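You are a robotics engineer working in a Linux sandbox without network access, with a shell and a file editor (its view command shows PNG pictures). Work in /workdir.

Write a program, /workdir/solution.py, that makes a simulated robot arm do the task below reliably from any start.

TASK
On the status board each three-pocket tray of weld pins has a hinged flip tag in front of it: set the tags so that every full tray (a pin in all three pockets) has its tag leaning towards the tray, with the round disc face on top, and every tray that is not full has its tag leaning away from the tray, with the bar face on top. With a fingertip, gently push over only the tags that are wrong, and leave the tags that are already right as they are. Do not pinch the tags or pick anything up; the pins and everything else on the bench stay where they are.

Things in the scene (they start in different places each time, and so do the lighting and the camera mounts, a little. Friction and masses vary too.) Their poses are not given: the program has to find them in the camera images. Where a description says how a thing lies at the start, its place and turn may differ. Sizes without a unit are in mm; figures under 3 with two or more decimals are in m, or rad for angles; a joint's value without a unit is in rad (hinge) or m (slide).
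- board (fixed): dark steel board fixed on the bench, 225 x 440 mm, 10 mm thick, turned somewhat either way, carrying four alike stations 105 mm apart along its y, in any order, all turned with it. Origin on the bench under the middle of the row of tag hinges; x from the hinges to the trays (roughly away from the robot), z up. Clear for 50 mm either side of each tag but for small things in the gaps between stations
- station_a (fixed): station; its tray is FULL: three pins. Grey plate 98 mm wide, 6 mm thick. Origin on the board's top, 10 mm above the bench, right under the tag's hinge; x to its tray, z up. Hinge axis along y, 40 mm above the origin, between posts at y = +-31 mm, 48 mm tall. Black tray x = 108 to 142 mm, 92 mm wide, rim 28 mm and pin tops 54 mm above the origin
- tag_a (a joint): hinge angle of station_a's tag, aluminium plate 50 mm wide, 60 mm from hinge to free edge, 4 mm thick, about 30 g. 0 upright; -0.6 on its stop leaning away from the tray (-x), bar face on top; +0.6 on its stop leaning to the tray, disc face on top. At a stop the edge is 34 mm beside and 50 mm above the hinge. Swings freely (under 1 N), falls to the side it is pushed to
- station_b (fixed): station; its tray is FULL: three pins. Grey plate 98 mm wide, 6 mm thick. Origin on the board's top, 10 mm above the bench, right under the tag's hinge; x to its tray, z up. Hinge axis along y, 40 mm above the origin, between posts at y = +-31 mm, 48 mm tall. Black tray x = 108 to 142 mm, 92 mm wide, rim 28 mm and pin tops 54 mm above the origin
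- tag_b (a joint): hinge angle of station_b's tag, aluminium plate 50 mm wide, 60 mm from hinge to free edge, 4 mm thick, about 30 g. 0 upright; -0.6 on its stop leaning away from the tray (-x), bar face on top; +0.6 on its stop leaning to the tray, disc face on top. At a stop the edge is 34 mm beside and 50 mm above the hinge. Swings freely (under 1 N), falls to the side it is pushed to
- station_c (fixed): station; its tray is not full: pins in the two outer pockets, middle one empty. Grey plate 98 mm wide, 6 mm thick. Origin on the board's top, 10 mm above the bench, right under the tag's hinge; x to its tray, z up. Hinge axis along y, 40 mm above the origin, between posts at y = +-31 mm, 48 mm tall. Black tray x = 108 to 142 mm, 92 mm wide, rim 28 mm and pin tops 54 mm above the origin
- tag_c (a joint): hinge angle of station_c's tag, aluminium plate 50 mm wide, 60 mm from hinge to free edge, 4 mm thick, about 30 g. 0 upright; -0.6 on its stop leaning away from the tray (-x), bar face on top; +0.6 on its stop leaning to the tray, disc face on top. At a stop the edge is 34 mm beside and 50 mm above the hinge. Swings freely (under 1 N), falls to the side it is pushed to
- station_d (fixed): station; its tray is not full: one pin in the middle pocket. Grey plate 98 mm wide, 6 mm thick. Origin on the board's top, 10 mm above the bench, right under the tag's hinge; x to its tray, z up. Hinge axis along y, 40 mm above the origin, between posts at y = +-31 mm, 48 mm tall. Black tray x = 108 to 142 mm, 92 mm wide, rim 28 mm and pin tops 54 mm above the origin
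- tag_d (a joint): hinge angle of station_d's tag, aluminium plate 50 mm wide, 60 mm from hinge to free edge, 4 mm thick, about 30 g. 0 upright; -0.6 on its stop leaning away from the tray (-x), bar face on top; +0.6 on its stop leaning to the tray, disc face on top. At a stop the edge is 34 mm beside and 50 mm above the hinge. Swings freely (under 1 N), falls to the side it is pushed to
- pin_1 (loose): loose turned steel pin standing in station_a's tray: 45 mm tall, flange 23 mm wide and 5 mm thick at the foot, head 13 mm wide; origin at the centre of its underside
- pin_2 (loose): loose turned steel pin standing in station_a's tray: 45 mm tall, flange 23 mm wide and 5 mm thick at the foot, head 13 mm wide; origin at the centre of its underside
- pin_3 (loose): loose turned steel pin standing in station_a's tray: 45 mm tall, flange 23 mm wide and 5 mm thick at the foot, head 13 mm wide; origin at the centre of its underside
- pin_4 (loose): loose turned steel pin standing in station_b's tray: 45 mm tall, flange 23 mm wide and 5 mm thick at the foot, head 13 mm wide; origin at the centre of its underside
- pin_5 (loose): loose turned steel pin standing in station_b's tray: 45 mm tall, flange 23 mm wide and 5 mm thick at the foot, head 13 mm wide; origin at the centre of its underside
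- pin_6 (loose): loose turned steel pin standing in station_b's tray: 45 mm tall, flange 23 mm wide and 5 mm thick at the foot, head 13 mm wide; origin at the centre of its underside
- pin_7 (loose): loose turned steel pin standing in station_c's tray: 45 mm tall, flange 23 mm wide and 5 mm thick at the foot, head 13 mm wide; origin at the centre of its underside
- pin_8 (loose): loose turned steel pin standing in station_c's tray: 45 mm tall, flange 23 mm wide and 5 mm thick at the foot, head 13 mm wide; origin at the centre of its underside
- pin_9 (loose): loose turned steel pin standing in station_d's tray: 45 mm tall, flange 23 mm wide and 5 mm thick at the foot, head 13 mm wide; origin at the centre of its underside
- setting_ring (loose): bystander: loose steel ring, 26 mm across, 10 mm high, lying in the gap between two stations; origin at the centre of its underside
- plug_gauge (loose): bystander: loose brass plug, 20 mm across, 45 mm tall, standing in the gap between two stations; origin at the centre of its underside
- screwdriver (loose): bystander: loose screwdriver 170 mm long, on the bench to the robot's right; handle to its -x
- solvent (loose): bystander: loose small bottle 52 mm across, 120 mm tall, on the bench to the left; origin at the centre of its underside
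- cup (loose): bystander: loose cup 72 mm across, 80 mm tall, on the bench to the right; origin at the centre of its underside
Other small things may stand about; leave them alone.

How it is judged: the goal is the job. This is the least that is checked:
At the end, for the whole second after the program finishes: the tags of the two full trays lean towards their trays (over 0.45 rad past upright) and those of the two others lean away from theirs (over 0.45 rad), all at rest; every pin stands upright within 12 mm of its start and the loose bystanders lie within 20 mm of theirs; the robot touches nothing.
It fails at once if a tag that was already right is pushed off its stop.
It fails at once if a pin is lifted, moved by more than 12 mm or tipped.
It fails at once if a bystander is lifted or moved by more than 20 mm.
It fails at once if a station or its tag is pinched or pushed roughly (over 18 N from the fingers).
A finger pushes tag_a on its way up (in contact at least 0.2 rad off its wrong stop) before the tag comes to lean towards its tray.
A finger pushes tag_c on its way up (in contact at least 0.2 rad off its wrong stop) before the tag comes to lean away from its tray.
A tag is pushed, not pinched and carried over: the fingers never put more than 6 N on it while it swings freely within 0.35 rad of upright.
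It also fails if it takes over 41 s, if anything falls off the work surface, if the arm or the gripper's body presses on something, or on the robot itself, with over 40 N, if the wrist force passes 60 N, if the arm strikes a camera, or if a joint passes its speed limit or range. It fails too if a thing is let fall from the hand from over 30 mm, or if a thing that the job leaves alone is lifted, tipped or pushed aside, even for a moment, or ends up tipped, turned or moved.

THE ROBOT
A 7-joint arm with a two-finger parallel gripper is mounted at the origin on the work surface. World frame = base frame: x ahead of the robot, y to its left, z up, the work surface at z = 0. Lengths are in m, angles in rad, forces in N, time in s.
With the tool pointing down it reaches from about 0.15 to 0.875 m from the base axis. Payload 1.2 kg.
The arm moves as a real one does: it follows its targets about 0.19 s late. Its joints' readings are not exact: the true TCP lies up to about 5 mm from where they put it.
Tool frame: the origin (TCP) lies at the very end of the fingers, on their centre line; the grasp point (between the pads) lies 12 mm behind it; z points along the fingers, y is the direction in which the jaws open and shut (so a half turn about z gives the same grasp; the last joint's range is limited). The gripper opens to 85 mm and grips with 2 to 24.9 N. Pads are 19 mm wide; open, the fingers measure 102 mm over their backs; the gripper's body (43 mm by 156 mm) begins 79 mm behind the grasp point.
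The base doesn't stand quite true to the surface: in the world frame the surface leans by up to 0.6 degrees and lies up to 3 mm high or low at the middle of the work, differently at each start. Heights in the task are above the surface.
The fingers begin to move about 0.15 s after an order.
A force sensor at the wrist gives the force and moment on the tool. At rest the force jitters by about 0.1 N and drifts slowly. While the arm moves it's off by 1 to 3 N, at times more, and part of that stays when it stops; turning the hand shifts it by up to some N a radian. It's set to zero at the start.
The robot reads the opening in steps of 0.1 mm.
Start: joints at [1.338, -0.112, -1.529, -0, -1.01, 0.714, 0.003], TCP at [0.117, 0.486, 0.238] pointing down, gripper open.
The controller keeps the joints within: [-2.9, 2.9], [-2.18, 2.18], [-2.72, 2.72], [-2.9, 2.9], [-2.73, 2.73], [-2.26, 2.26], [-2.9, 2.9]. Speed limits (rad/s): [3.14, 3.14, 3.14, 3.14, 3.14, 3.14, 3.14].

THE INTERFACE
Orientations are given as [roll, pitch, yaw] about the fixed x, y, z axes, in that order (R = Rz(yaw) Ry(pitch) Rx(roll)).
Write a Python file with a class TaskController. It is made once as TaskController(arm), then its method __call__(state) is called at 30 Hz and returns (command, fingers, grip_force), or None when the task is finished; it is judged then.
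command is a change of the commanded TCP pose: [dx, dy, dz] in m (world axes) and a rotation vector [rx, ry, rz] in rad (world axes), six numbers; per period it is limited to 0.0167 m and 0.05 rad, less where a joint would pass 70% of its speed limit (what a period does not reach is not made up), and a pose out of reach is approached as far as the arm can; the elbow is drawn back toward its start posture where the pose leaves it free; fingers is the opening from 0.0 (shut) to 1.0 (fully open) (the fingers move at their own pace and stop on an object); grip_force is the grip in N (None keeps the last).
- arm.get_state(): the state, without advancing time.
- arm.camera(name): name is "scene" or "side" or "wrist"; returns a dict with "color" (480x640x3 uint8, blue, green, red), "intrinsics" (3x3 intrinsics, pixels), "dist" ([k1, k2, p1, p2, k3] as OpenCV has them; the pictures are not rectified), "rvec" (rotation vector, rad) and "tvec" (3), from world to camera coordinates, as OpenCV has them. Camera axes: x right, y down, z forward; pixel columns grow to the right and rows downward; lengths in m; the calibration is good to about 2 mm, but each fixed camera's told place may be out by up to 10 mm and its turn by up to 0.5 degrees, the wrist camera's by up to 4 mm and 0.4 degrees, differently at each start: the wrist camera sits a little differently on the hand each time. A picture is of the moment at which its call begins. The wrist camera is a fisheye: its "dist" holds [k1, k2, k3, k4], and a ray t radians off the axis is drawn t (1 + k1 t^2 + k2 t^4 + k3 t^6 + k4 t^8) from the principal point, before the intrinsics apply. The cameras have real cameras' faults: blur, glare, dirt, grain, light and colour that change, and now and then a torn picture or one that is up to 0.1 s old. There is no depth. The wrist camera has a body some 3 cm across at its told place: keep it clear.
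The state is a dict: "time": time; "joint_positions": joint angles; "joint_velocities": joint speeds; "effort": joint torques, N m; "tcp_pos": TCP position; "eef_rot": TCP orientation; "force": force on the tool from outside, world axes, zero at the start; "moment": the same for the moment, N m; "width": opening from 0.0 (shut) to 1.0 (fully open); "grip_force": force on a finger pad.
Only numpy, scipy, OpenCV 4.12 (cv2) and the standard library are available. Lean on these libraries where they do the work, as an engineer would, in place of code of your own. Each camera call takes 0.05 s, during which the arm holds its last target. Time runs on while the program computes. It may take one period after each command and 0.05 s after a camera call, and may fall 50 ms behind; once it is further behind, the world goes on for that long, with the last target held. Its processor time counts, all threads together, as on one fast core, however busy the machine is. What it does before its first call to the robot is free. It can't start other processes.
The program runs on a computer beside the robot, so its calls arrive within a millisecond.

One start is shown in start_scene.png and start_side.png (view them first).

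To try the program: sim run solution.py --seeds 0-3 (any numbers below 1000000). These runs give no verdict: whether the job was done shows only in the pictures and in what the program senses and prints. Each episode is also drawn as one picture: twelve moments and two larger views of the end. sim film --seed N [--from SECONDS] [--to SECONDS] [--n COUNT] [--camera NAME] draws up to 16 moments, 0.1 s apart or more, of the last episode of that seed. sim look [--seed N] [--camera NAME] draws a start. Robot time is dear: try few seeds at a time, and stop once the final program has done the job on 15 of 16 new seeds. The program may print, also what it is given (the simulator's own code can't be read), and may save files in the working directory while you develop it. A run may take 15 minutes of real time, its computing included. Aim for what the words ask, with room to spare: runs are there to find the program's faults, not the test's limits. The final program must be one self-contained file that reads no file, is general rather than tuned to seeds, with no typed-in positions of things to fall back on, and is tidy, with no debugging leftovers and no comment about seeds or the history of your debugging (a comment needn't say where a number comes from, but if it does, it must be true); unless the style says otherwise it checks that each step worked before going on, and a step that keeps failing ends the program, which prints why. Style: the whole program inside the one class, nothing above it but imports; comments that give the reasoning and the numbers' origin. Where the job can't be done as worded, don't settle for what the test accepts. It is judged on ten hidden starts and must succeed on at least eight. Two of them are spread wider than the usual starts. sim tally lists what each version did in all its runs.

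View /workdir/start_scene.png

View /workdir/start_side.png

```bash
cd /workdir; ls -la; sim --help; sim run --help; sim look --help; sim film --help; nproc; python3 -c "import cv2,scipy;print(cv2.__version__,scipy.__version__)"
```

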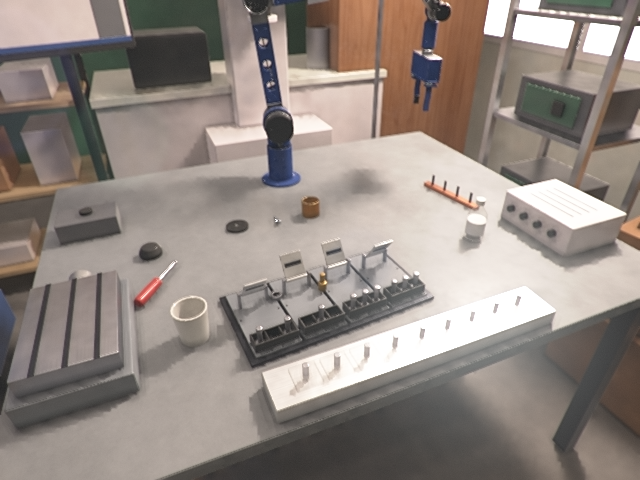

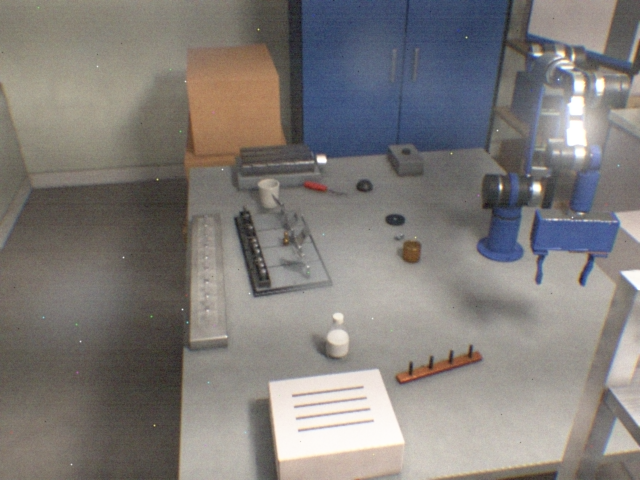

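```text
total 828
drwxr-xr-x  3 agent agent   4096 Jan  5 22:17 .
drwxr-xr-x 23 root  root    4096 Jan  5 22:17 ..
drwxr-xr-x  2 agent agent   4096 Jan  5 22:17 pics
-rw-r--r--  1 agent agent 373589 Jan  1  1970 start_scene.png
-rw-r--r--  1 agent agent 454669 Jan  1  1970 start_side.png
usage: sim [-h] {run,look,film,tally} ...

positional arguments:
  {run,look,film,tally}

options:
  -h, --help            show this help message and exit
usage: sim run [-h] [--seeds SEEDS] [--film] program

positional arguments:
  program

options:
  -h, --help     show this help message and exit
  --seeds SEEDS
  --film
usage: sim look [-h] [--seed SEED] [--camera CAMERA]

options:
  -h, --help       show this help message and exit
  --seed SEED
  --camera CAMERA
usage: sim film [-h] [--seed SEED] [--from START] [--to STOP] [--n N]
                [--camera CAMERA]

options:
  -h, --help       show this help message and exit
  --seed SEED
  --from START
  --to STOP
  --n N
  --camera CAMERA
4
4.12.0 1.16.1
```

```bash
cd /workdir; sim look --seed 0 --camera wrist; for s in 1 2 3 4 5 6; do sim look --seed $s --camera scene; done; ls pics
cat > p0.py <<'E'
import numpy as np, cv2, pickle
class TaskController:
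    def __init__(s, arm): s.arm=arm
    def __call__(s, st):
        np.set_printoptions(precision=4,suppress=True)
        print(st)
        for n in ("scene","side","wrist"):
            c=s.arm.camera(n); R=cv2.Rodrigues(np.array(c['rvec']))[0]
            print(n,{k:v for k,v in c.items() if k!='color'},R,-R.T@np.array(c['tvec']))
        return None
E
sim run p0.py --seeds 0
```

```text
picture: /workdir/pics/look_1.png
picture: /workdir/pics/look_2.png
picture: /workdir/pics/look_3.png
picture: /workdir/pics/look_4.png
picture: /workdir/pics/look_5.png
picture: /workdir/pics/look_6.png
picture: /workdir/pics/look_7.png
look_1.png
look_2.png
look_3.png
look_4.png
look_5.png
look_6.png
look_7.png
seed 0: ran (1.45 s)
  peaks (forces smoothed over 0.04 s; joint_speed as a share of its limit): {'wrist_N': 0.25, 'joint_speed': 0.01}
  printed:
    {'time': 0.0, 'joint_positions': array([ 1.3388, -0.1079, -1.5338,  0.0029, -1.0156,  0.7111,  0.0035]), 'joint_velocities': array([-0.0031, -0.0003, -0.0048,  0.0003, -0.011 ,  0.0081,  0.0004]), 'effort': array([ -0.0209, -12.8466,  15.2702,  -0.2812,   1.2633,   0.0486,
             0.0071]), 'tcp_pos': array([0.1146, 0.4838, 0.2338]), 'eef_rot': array([ 3.1388, -0.011 , -1.8058]), 'force': array([0., 0., 0.]), 'moment': array([-0.0026, -0.0017, -0.0039]), 'grip_force': 0.0, 'width': 1.000047270148901}
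    scene {'intrinsics': array([[432.1133,   0.    , 324.1533],
           [  0.    , 431.5667, 239.7867],
           [  0.    ,   0.    ,   1.    ]]), 'dist': array([-0.0562,  0.0644,  0.0006,  0.0008, -0.0208]), 'rvec': array([ 1.8718,  1.2643, -0.6446]), 'tvec': array([-0.1455, -0.2441,  1.5418])} [[ 0.3788  0.9254  0.0112]
     [ 0.5345 -0.2089 -0.8189]
     [-0.7555  0.3162 -0.5738]] [ 1.3504 -0.4038  0.6864]
    side {'intrinsics': array([[612.4   ,   0.    , 319.5   ],
           [  0.    , 612.4   , 236.9667],
           [  0.    ,   0.    ,   1.    ]]), 'dist': array([0.0297, 0.    , 0.    , 0.    , 0.    ]), 'rvec': array([ 0.2001,  2.6514, -1.4795]), 'tvec': array([0.5458, 0.0501, 1.8926])} [[-0.9865  0.1623  0.0221]
     [ 0.0664  0.5197 -0.8518]
     [-0.1497 -0.8388 -0.5235]] [0.8185 1.4729 1.0213]
    wrist {'intrinsics': array([[179.72  ,   0.    , 319.7667],
           [  0.    , 179.72  , 239.1067],
           [  0.    ,   0.    ,   1.    ]]), 'dist': array([ 0.0722, -0.0278,  0.0028, -0.0004]), 'rvec': array([-2.8521,  0.3365,  0.0492]), 'tvec': array([0.0038, 0.4458, 0.5222])} [[ 0.9725 -0.233  -0.0022]
     [-0.2239 -0.937   0.2681]
     [-0.0646 -0.2602 -0.9634]] [0.1298 0.5545 0.3836]
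1 run
```

```bash
cd /workdir; python3 -c "
import cv2,numpy as np
I=[cv2.imread(f'pics/look_{i}.png') for i in range(2,8)]
print(I[0].shape)
cv2.imwrite('m.png',np.vstack([np.hstack(I[:3]),np.hstack(I[3:])]))"
```

View /workdir/m.png

View /workdir/pics/look_1.png

```text
(480, 640, 3)
```

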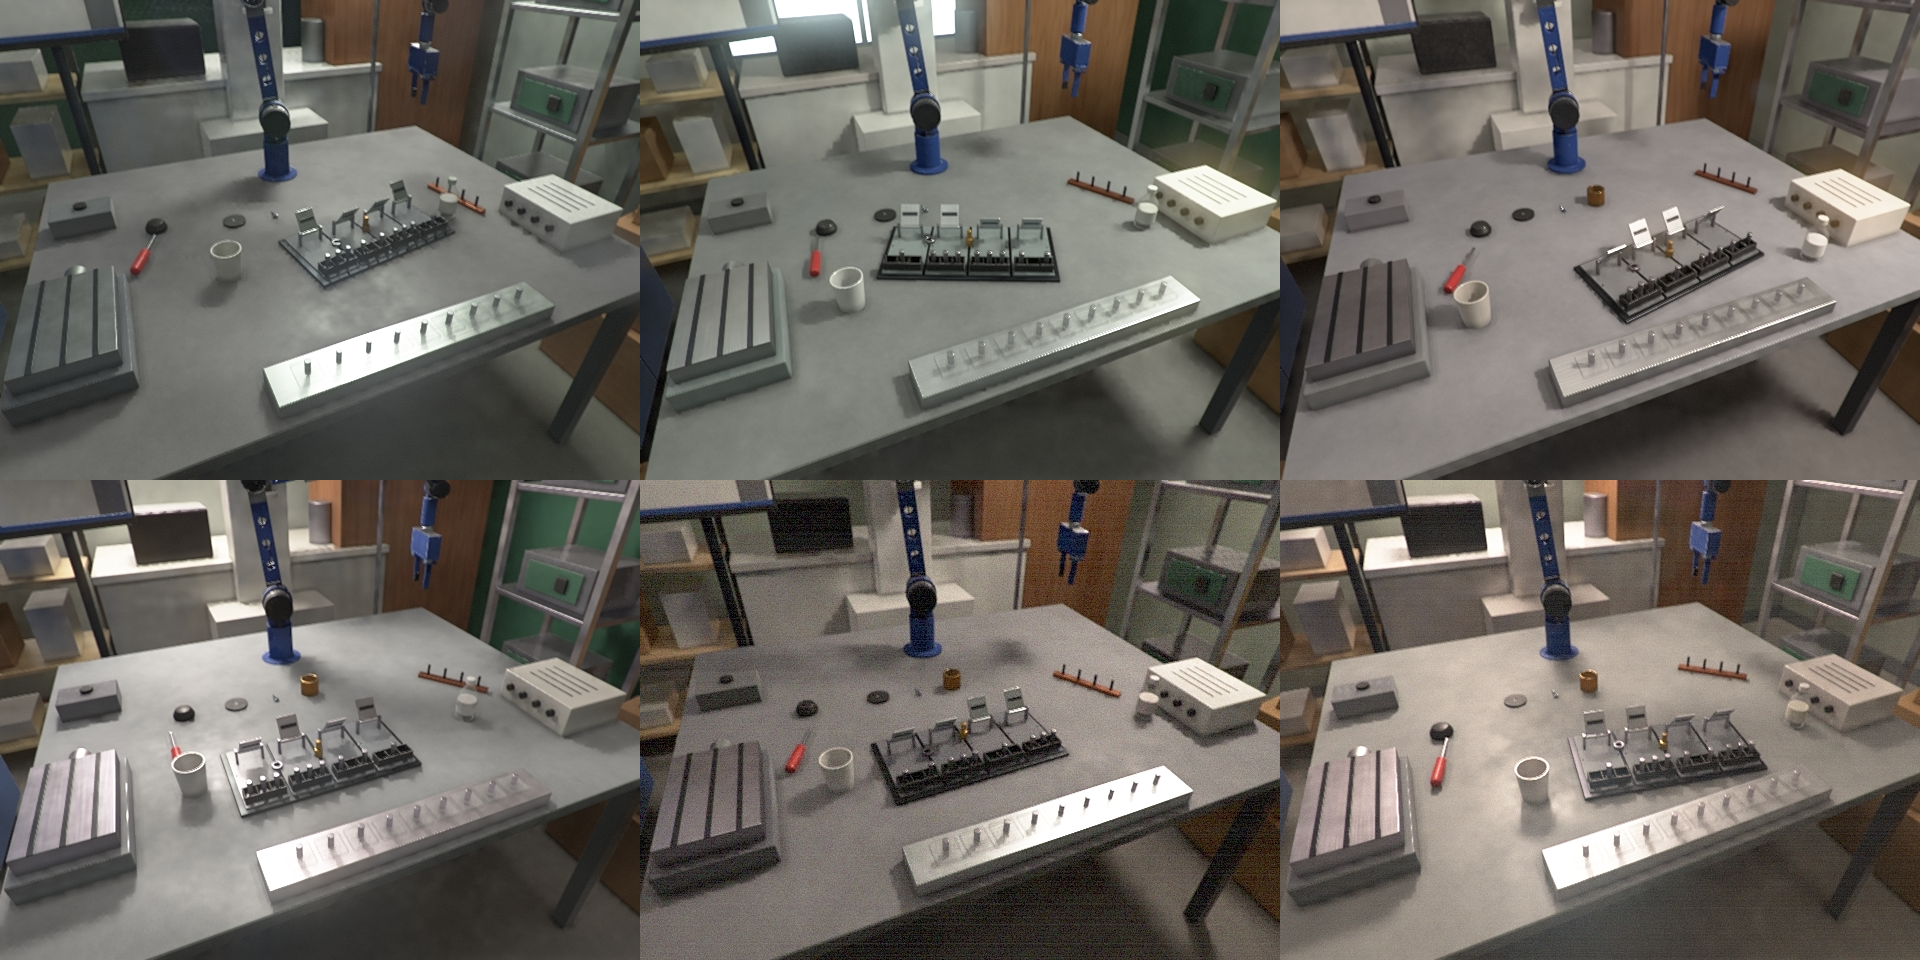

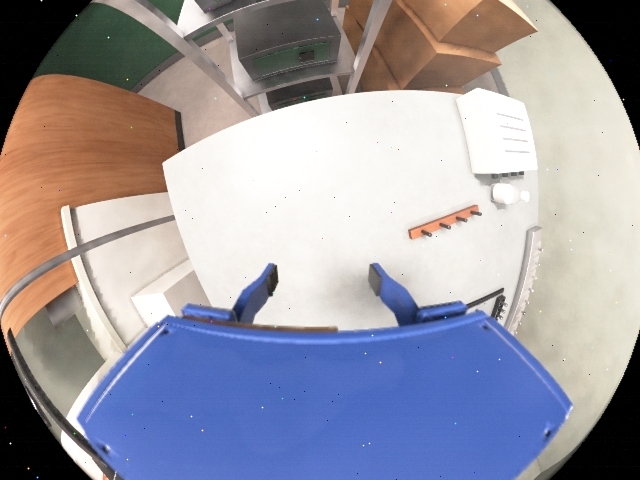

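```bash
cd /workdir; mkdir -p data; cat > p1.py <<'E'
import numpy as np, cv2, pickle, os, time
from scipy.spatial.transform import Rotation as Ro
class TaskController:
    def __init__(s, arm):
        s.arm=arm; s.g=s.run(); s.log=[]
    def __call__(s, st):
        s.st=st
        c=next(s.g,None)
        return None if c is None else (c,0.0,5.0)
    def move(s,p,yaw,v=0.35):
        R=Ro.from_euler('xyz',[np.pi,0,yaw]); d=np.r_[np.array(p)-s.p,(R*s.R.inv()).as_rotvec()]
        n=int(30*max(1.6*np.linalg.norm(d[:3])/v,1.6*np.linalg.norm(d[3:])/1.2,0.4))
        u=(1-np.cos(np.linspace(0,np.pi,n+1)))/2
        for k in np.diff(u): yield d*k
        s.p=np.array(p); s.R=R
        for k in range(15): yield np.zeros(6)
        print(round(s.st['time'],2),np.round((s.st['tcp_pos']-s.p)*1e3,1),np.round(s.st['eef_rot'],3),np.round(s.st['joint_positions'],2),np.round(s.st['force'],1))
    def snap(s,*names):
        for n in names: s.log.append((n,s.arm.camera(n),s.st))
    def run(s):
        s.p=s.st['tcp_pos'].copy(); s.R=Ro.from_euler('xyz',s.st['eef_rot'])
        s.snap('scene','side','wrist','scene','side','scene','side')
        yield from s.move([0.45,0,0.25],-np.pi); s.snap('wrist','wrist','wrist')
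        yield from s.move([0.52,0.1,0.16],-np.pi); s.snap('wrist','wrist','wrist','scene','side')
        yield from s.move([0.52,-0.1,0.16],-np.pi); s.snap('wrist','wrist','wrist')
        f='data/%d.pkl'%int(s.log[0][1]['color'].sum()); print(f)
        pickle.dump(s.log,open(f,'wb'))
E
sim run p1.py --seeds 0-5; ls data
```

```text
seed 0: ran (7.93 s)
  peaks (forces smoothed over 0.04 s; joint_speed as a share of its limit): {'wrist_N': 1.67, 'joint_speed': 0.29}
  printed:
    3.52 [1.7 3.2 4.7] [-3.139  0.01  -3.141] [ 0.01 -0.24 -1.6  -0.   -1.07  0.7   0.01] [ 0.6 -1.  -0.2]
    4.83 [2.3 2.5 5.2] [-3.139  0.012  3.14 ] [ 0.2  -0.03 -1.59 -0.   -0.94  0.62  0.2 ] [ 0.7 -1.2 -0.1]
    6.48 [2.  3.  4.7] [-3.139  0.011 -3.141] [-0.18 -0.03 -1.6  -0.   -0.94  0.62 -0.18] [ 0.7 -1.1 -0. ]
    data/92796558.pkl
seed 1: ran (7.93 s)
  peaks (forces smoothed over 0.04 s; joint_speed as a share of its limit): {'wrist_N': 1.52, 'joint_speed': 0.29}
  printed:
    3.52 [0.2 1.3 2.3] [-3.142e+00  2.000e-03  3.139e+00] [ 0.01 -0.24 -1.61 -0.   -1.07  0.71  0.01] [-1.   0.3 -0.2]
    4.83 [1.1 1.6 2.9] [-3.141  0.006  3.139] [ 0.2  -0.02 -1.6  -0.   -0.94  0.63  0.2 ] [-0.7  0.2  0.2]
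    6.48 [1.7 1.2 2.3] [3.141 0.007 3.138] [-0.19 -0.02 -1.6   0.   -0.94  0.62 -0.18] [-1.   0.2 -0.1]
    data/86170010.pkl
seed 2: ran (7.93 s)
  peaks (forces smoothed over 0.04 s; joint_speed as a share of its limit): {'wrist_N': 1.56, 'joint_speed': 0.29}
  printed:
    3.52 [0.2 3.8 4.7] [-3.142  0.011 -3.138] [ 0.01 -0.25 -1.61 -0.   -1.07  0.7   0.01] [ 0.  -0.4  0.2]
    4.83 [0.5 2.9 5.2] [3.141 0.012 3.141] [ 0.2  -0.03 -1.6  -0.   -0.94  0.62  0.2 ] [-0.1 -0.4  0.1]
    6.48 [0.1 4.1 4.7] [ 3.141  0.01  -3.138] [-0.18 -0.03 -1.6   0.   -0.94  0.62 -0.18] [-0.4 -0.3  0. ]
    data/96904005.pkl
seed 3: ran (7.93 s)
  peaks (forces smoothed over 0.04 s; joint_speed as a share of its limit): {'wrist_N': 1.54, 'joint_speed': 0.29}
  printed:
    3.52 [-0.9  3.4  4.6] [-3.142  0.011 -3.138] [ 0.01 -0.25 -1.61 -0.   -1.07  0.7   0.01] [-0.2 -0.8 -0.3]
    4.83 [-0.8  3.6  5.2] [ 3.141  0.012 -3.139] [ 0.2  -0.03 -1.6  -0.   -0.94  0.62  0.2 ] [-0.3 -0.3 -0.3]
    6.48 [-0.8  3.4  4.7] [ 3.141  0.011 -3.138] [-0.18 -0.03 -1.6   0.   -0.94  0.62 -0.19] [-0.1 -0.6  0. ]
    data/97009205.pkl
seed 4: ran (7.93 s)
  peaks (forces smoothed over 0.04 s; joint_speed as a share of its limit): {'wrist_N': 1.49, 'joint_speed': 0.29}
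  printed:
    3.52 [2.  2.5 4.7] [-3.139  0.008  3.139] [ 0.01 -0.24 -1.6  -0.   -1.07  0.7   0.01] [0.4 0.9 0.2]
    4.83 [2.1 2.6 5.2] [-3.138  0.009  3.139] [ 0.2  -0.02 -1.59 -0.01 -0.94  0.63  0.2 ] [0.3 0.8 0.5]
    6.48 [3.1 2.1 4.7] [-3.139  0.011  3.138] [-0.18 -0.03 -1.6  -0.   -0.94  0.62 -0.18] [0.  0.5 0.2]
    data/99936498.pkl
seed 5: ran (7.93 s)
  peaks (forces smoothed over 0.04 s; joint_speed as a share of its limit): {'wrist_N': 1.62, 'joint_speed': 0.29}
  printed:
    3.52 [0.6 2.8 2.3] [-3.142  0.007 -3.139] [ 0.01 -0.24 -1.61 -0.   -1.07  0.7   0.01] [ 0.6 -0.3 -0.3]
    4.83 [0.9 1.2 2.8] [3.141 0.008 3.14 ] [ 0.2  -0.02 -1.6  -0.   -0.94  0.62  0.2 ] [ 0.8 -0.5 -0. ]
    6.48 [0.9 2.4 2.3] [ 3.141  0.007 -3.14 ] [-0.18 -0.03 -1.6   0.   -0.94  0.62 -0.19] [ 0.9 -0.4 -0.1]
    data/85906221.pkl
seed 0 drawn, picture: /workdir/pics/film_7_0.png
seed 1 drawn, picture: /workdir/pics/film_7_1.png
seed 2 drawn, picture: /workdir/pics/film_7_2.png
seed 3 drawn, picture: /workdir/pics/film_7_3.png
seed 4 drawn, picture: /workdir/pics/film_7_4.png
seed 5 drawn, picture: /workdir/pics/film_7_5.png
6 run
85906221.pkl
86170010.pkl
92796558.pkl
96904005.pkl
97009205.pkl
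99936498.pkl
```

```bash
cd /workdir/data; i=0; for f in 92796558 86170010 96904005 97009205 99936498 85906221; do mv $f.pkl s$i.pkl; i=$((i+1)); done; cd ..; python3 -c "
import cv2,numpy as np,pickle
L=[pickle.load(open(f'data/s{i}.pkl','rb')) for i in range(6)]
I=[l[7][1]['color'] for l in L]
cv2.imwrite('m.png',np.vstack([np.hstack(I[:3]),np.hstack(I[3:])]))
I=[cv2.resize(l[10][1]['color'][100:340,200:520],None,fx=2,fy=2,interpolation=cv2.INTER_CUBIC) for l in L]
cv2.imwrite('m2.png',np.vstack([np.hstack(I[:3]),np.hstack(I[3:])]))
from scipy.spatial.transform import Rotation as Ro
for l in L:
  for k in (2,7,10,15):
    n,c,st=l[k];R=cv2.Rodrigues(c['rvec'])[0];T=Ro.from_euler('xyz',st['eef_rot']).as_matrix()
    print(np.round(1e3*T.T@(-R.T@c['tvec']-st['tcp_pos']),1),Ro.from_matrix(T.T@R.T).as_euler('xyz',True).round(2))
"
```

View /workdir/m.png

View /workdir/m2.png

```text
[ -70.6    2.2 -150.5] [-1.492e+01  3.000e-02 -8.999e+01]
[ -70.6    2.2 -150.5] [-1.493e+01  3.000e-02 -8.999e+01]
[ -70.6    2.2 -150.5] [-1.493e+01  3.000e-02 -8.999e+01]
[ -70.6    2.2 -150.5] [-1.493e+01  3.000e-02 -8.999e+01]
[ -70.6    2.1 -150.5] [-1.492e+01  4.000e-02 -8.999e+01]
[ -70.6    2.2 -150.5] [-1.493e+01  3.000e-02 -8.999e+01]
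[ -70.6    2.2 -150.5] [-1.493e+01  3.000e-02 -8.999e+01]
[ -70.6    2.2 -150.5] [-1.493e+01  3.000e-02 -8.999e+01]
[ -70.6    2.2 -150.5] [-1.492e+01  3.000e-02 -8.999e+01]
[ -70.6    2.2 -150.5] [-1.493e+01  3.000e-02 -8.999e+01]
[ -70.6    2.2 -150.5] [-1.493e+01  3.000e-02 -8.999e+01]
[ -70.6    2.2 -150.5] [-1.493e+01  3.000e-02 -8.999e+01]
[ -70.6    2.2 -150.5] [-1.493e+01  3.000e-02 -8.999e+01]
[ -70.6    2.2 -150.5] [-1.493e+01  3.000e-02 -8.999e+01]
[ -70.6    2.2 -150.5] [-1.493e+01  3.000e-02 -8.999e+01]
[ -70.6    2.2 -150.5] [-1.493e+01  3.000e-02 -8.999e+01]
[ -70.6    2.2 -150.5] [-1.493e+01  3.000e-02 -8.999e+01]
[ -70.6    2.2 -150.5] [-1.493e+01  3.000e-02 -8.999e+01]
[ -70.6    2.2 -150.5] [-1.493e+01  3.000e-02 -8.999e+01]
[ -70.6    2.2 -150.5] [-1.493e+01  3.000e-02 -8.999e+01]
[ -70.6    2.2 -150.5] [-1.493e+01  3.000e-02 -8.999e+01]
[ -70.6    2.2 -150.5] [-1.493e+01  3.000e-02 -8.999e+01]
[ -70.6    2.2 -150.5] [-1.493e+01  3.000e-02 -8.999e+01]
[ -70.6    2.2 -150.5] [-1.493e+01  3.000e-02 -8.999e+01]
```

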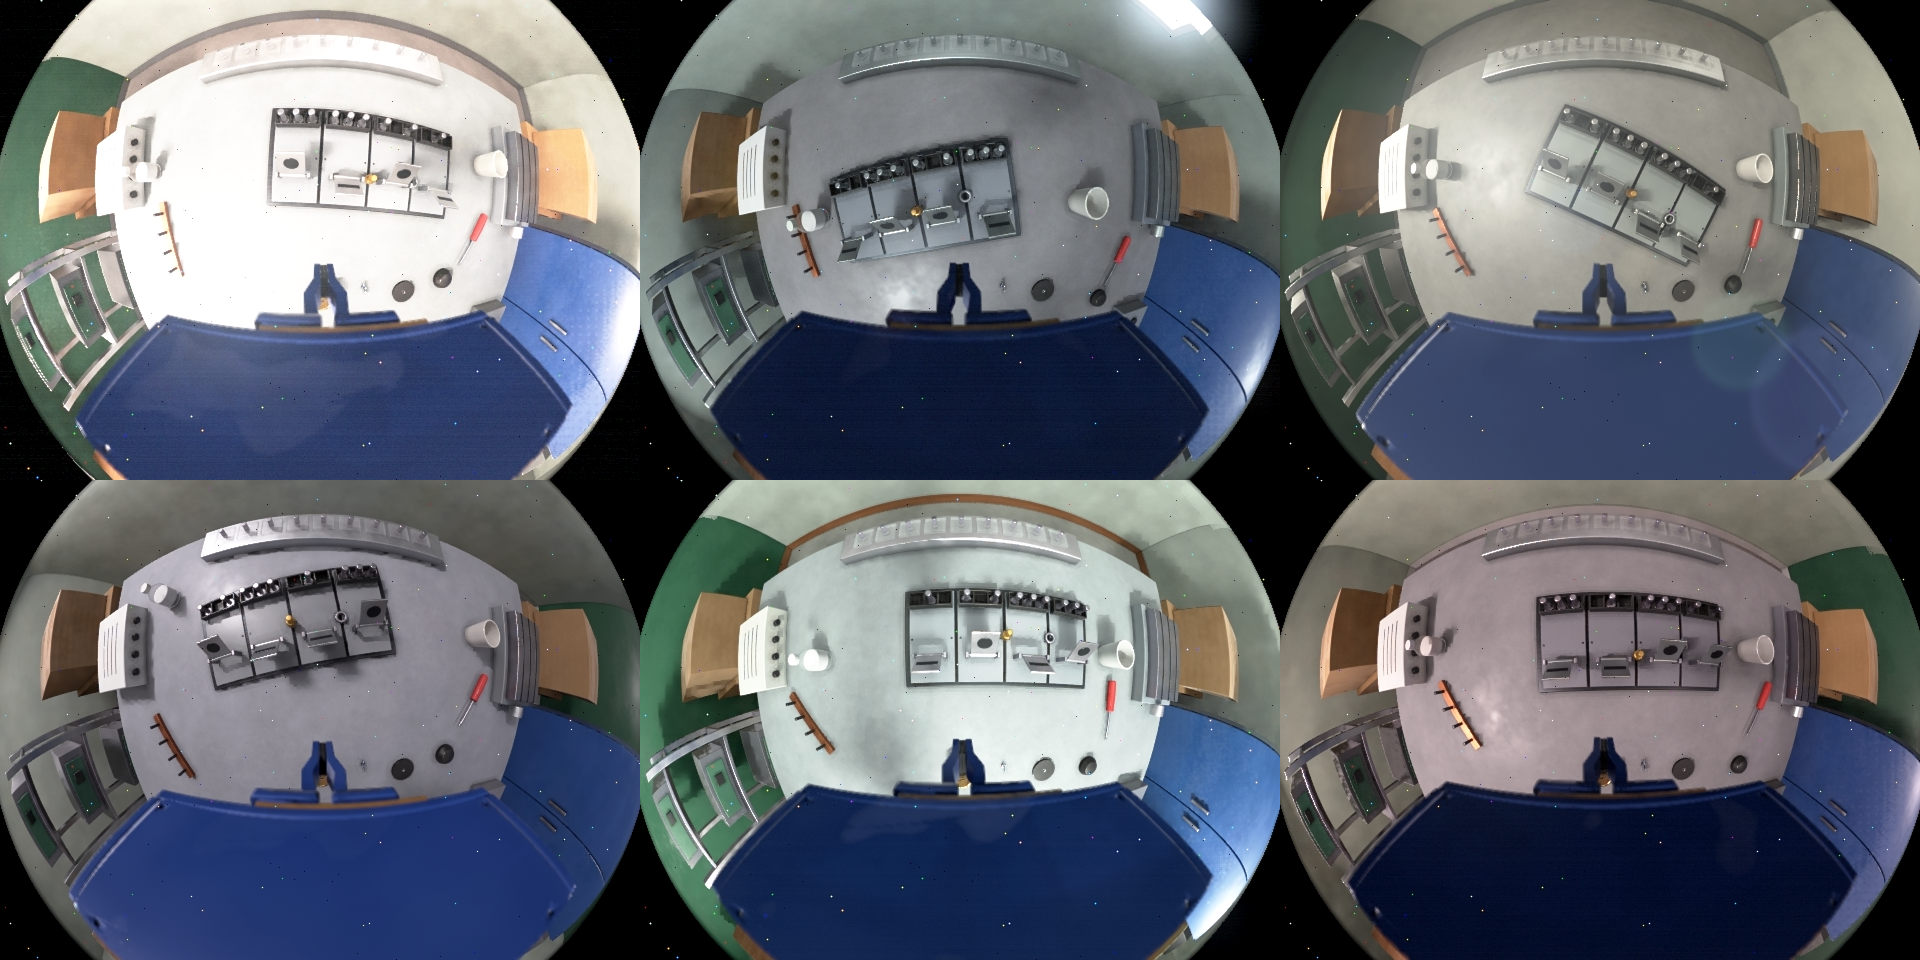

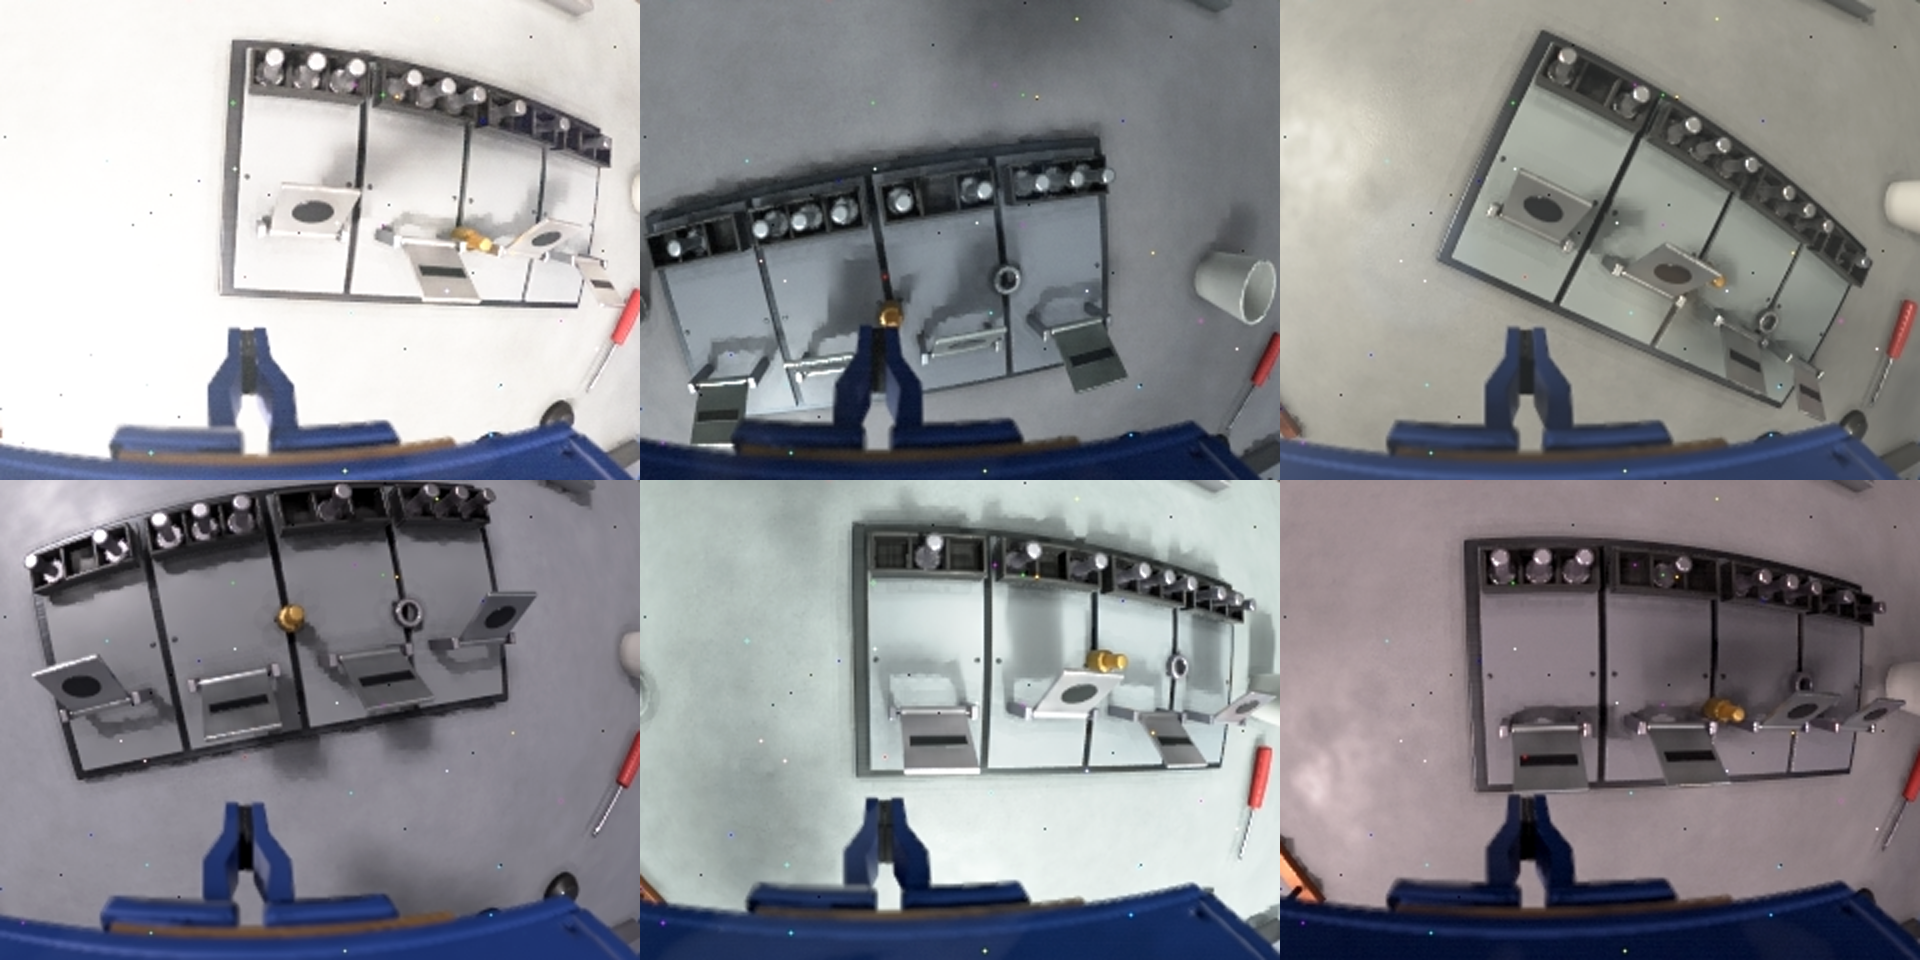

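```bash
cd /workdir; cat > lib.py <<'E'
import cv2,numpy as np,pickle,time
from scipy.spatial.transform import Rotation as Ro
def proj(c,P):
    P=np.asarray(P,float)
    return cv2.fisheye.projectPoints(P.reshape(-1,1,3),c['rvec'],c['tvec'],c['intrinsics'],c['dist'])[0].reshape(P.shape[:-1]+(2,)).astype(np.float32)
def W(pose,P): return np.asarray(P)@Ro.from_euler('z',pose[3]).as_matrix().T+pose[:3]
def grid(xs,ys,z):
    X,Y=np.meshgrid(xs,ys,indexing='ij'); return np.dstack([X,Y,np.full_like(X,z)])
def samp(c,img,P): return cv2.remap(img,proj(c,P),None,cv2.INTER_CUBIC)
def coarse(c):
    s=0.003
    g=np.log(cv2.cvtColor(c['color'],cv2.COLOR_BGR2GRAY).astype(np.float32)+10)
    xs=np.arange(.2,.95,s); ys=np.arange(-.5,.5,s)
    top=samp(c,g,grid(xs,ys,.016))
    bp=lambda a: cv2.GaussianBlur(a,(0,0),1)-cv2.GaussianBlur(a,(0,0),6)
    top=bp(top); G=grid(np.arange(-50,51)*s+.04,np.arange(-85,86)*s,0); best=(-1,)
    for yaw in np.arange(-.8,.8,.025):
        P=G@Ro.from_euler('z',yaw).as_matrix(); x,y=P[...,0],P[...,1]
        board=(x>-.07)&(x<.155)&(abs(y)<.22)
        plate=(x>-.063)&(x<.108)&(abs(y)<.21)&(abs(y%.105-.0525)<.049)
        r=cv2.matchTemplate(top,bp(1-(board&~plate).astype(np.float32)),cv2.TM_CCOEFF_NORMED)
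        _,m,_,(j,i)=cv2.minMaxLoc(r)
        if m>best[0]: best=(m,np.array([xs[i+50]-.04,ys[j+85],0,yaw]))
    return best
E
cat > t1.py <<'E'
from lib import *
O=[]
for i in range(6):
    l=pickle.load(open(f'data/s{i}.pkl','rb'));t=time.process_time()
    m,p=coarse(l[7][1]);print(m,p,time.process_time()-t)
    c=l[10][1]
    O.append(samp(c,c['color'],W(p,grid(np.arange(.2,-.1,-.0005),np.arange(.25,-.07,-.0005),.016))))
cv2.imwrite('m.png',np.vstack([np.hstack(O[:3]),np.hstack(O[3:])]))
E
python3 t1.py
```

View /workdir/m.png

```text
0.6392409205436707 [ 0.553 -0.098  0.    -0.05 ] 0.19205761
0.5392735004425049 [0.457 0.088 0.    0.175] 0.12023059999999997
0.595320999622345 [ 0.499 -0.047  0.    -0.45 ] 0.12159448000000017
0.5274858474731445 [0.592 0.058 0.    0.2  ] 0.12320509999999985
0.606533408164978 [ 5.65000000e-01 -9.20000000e-02  0.00000000e+00  6.66133815e-16] 0.12644799000000018
0.5183659195899963 [ 0.55  -0.071  0.     0.025] 0.12854116000000015
```

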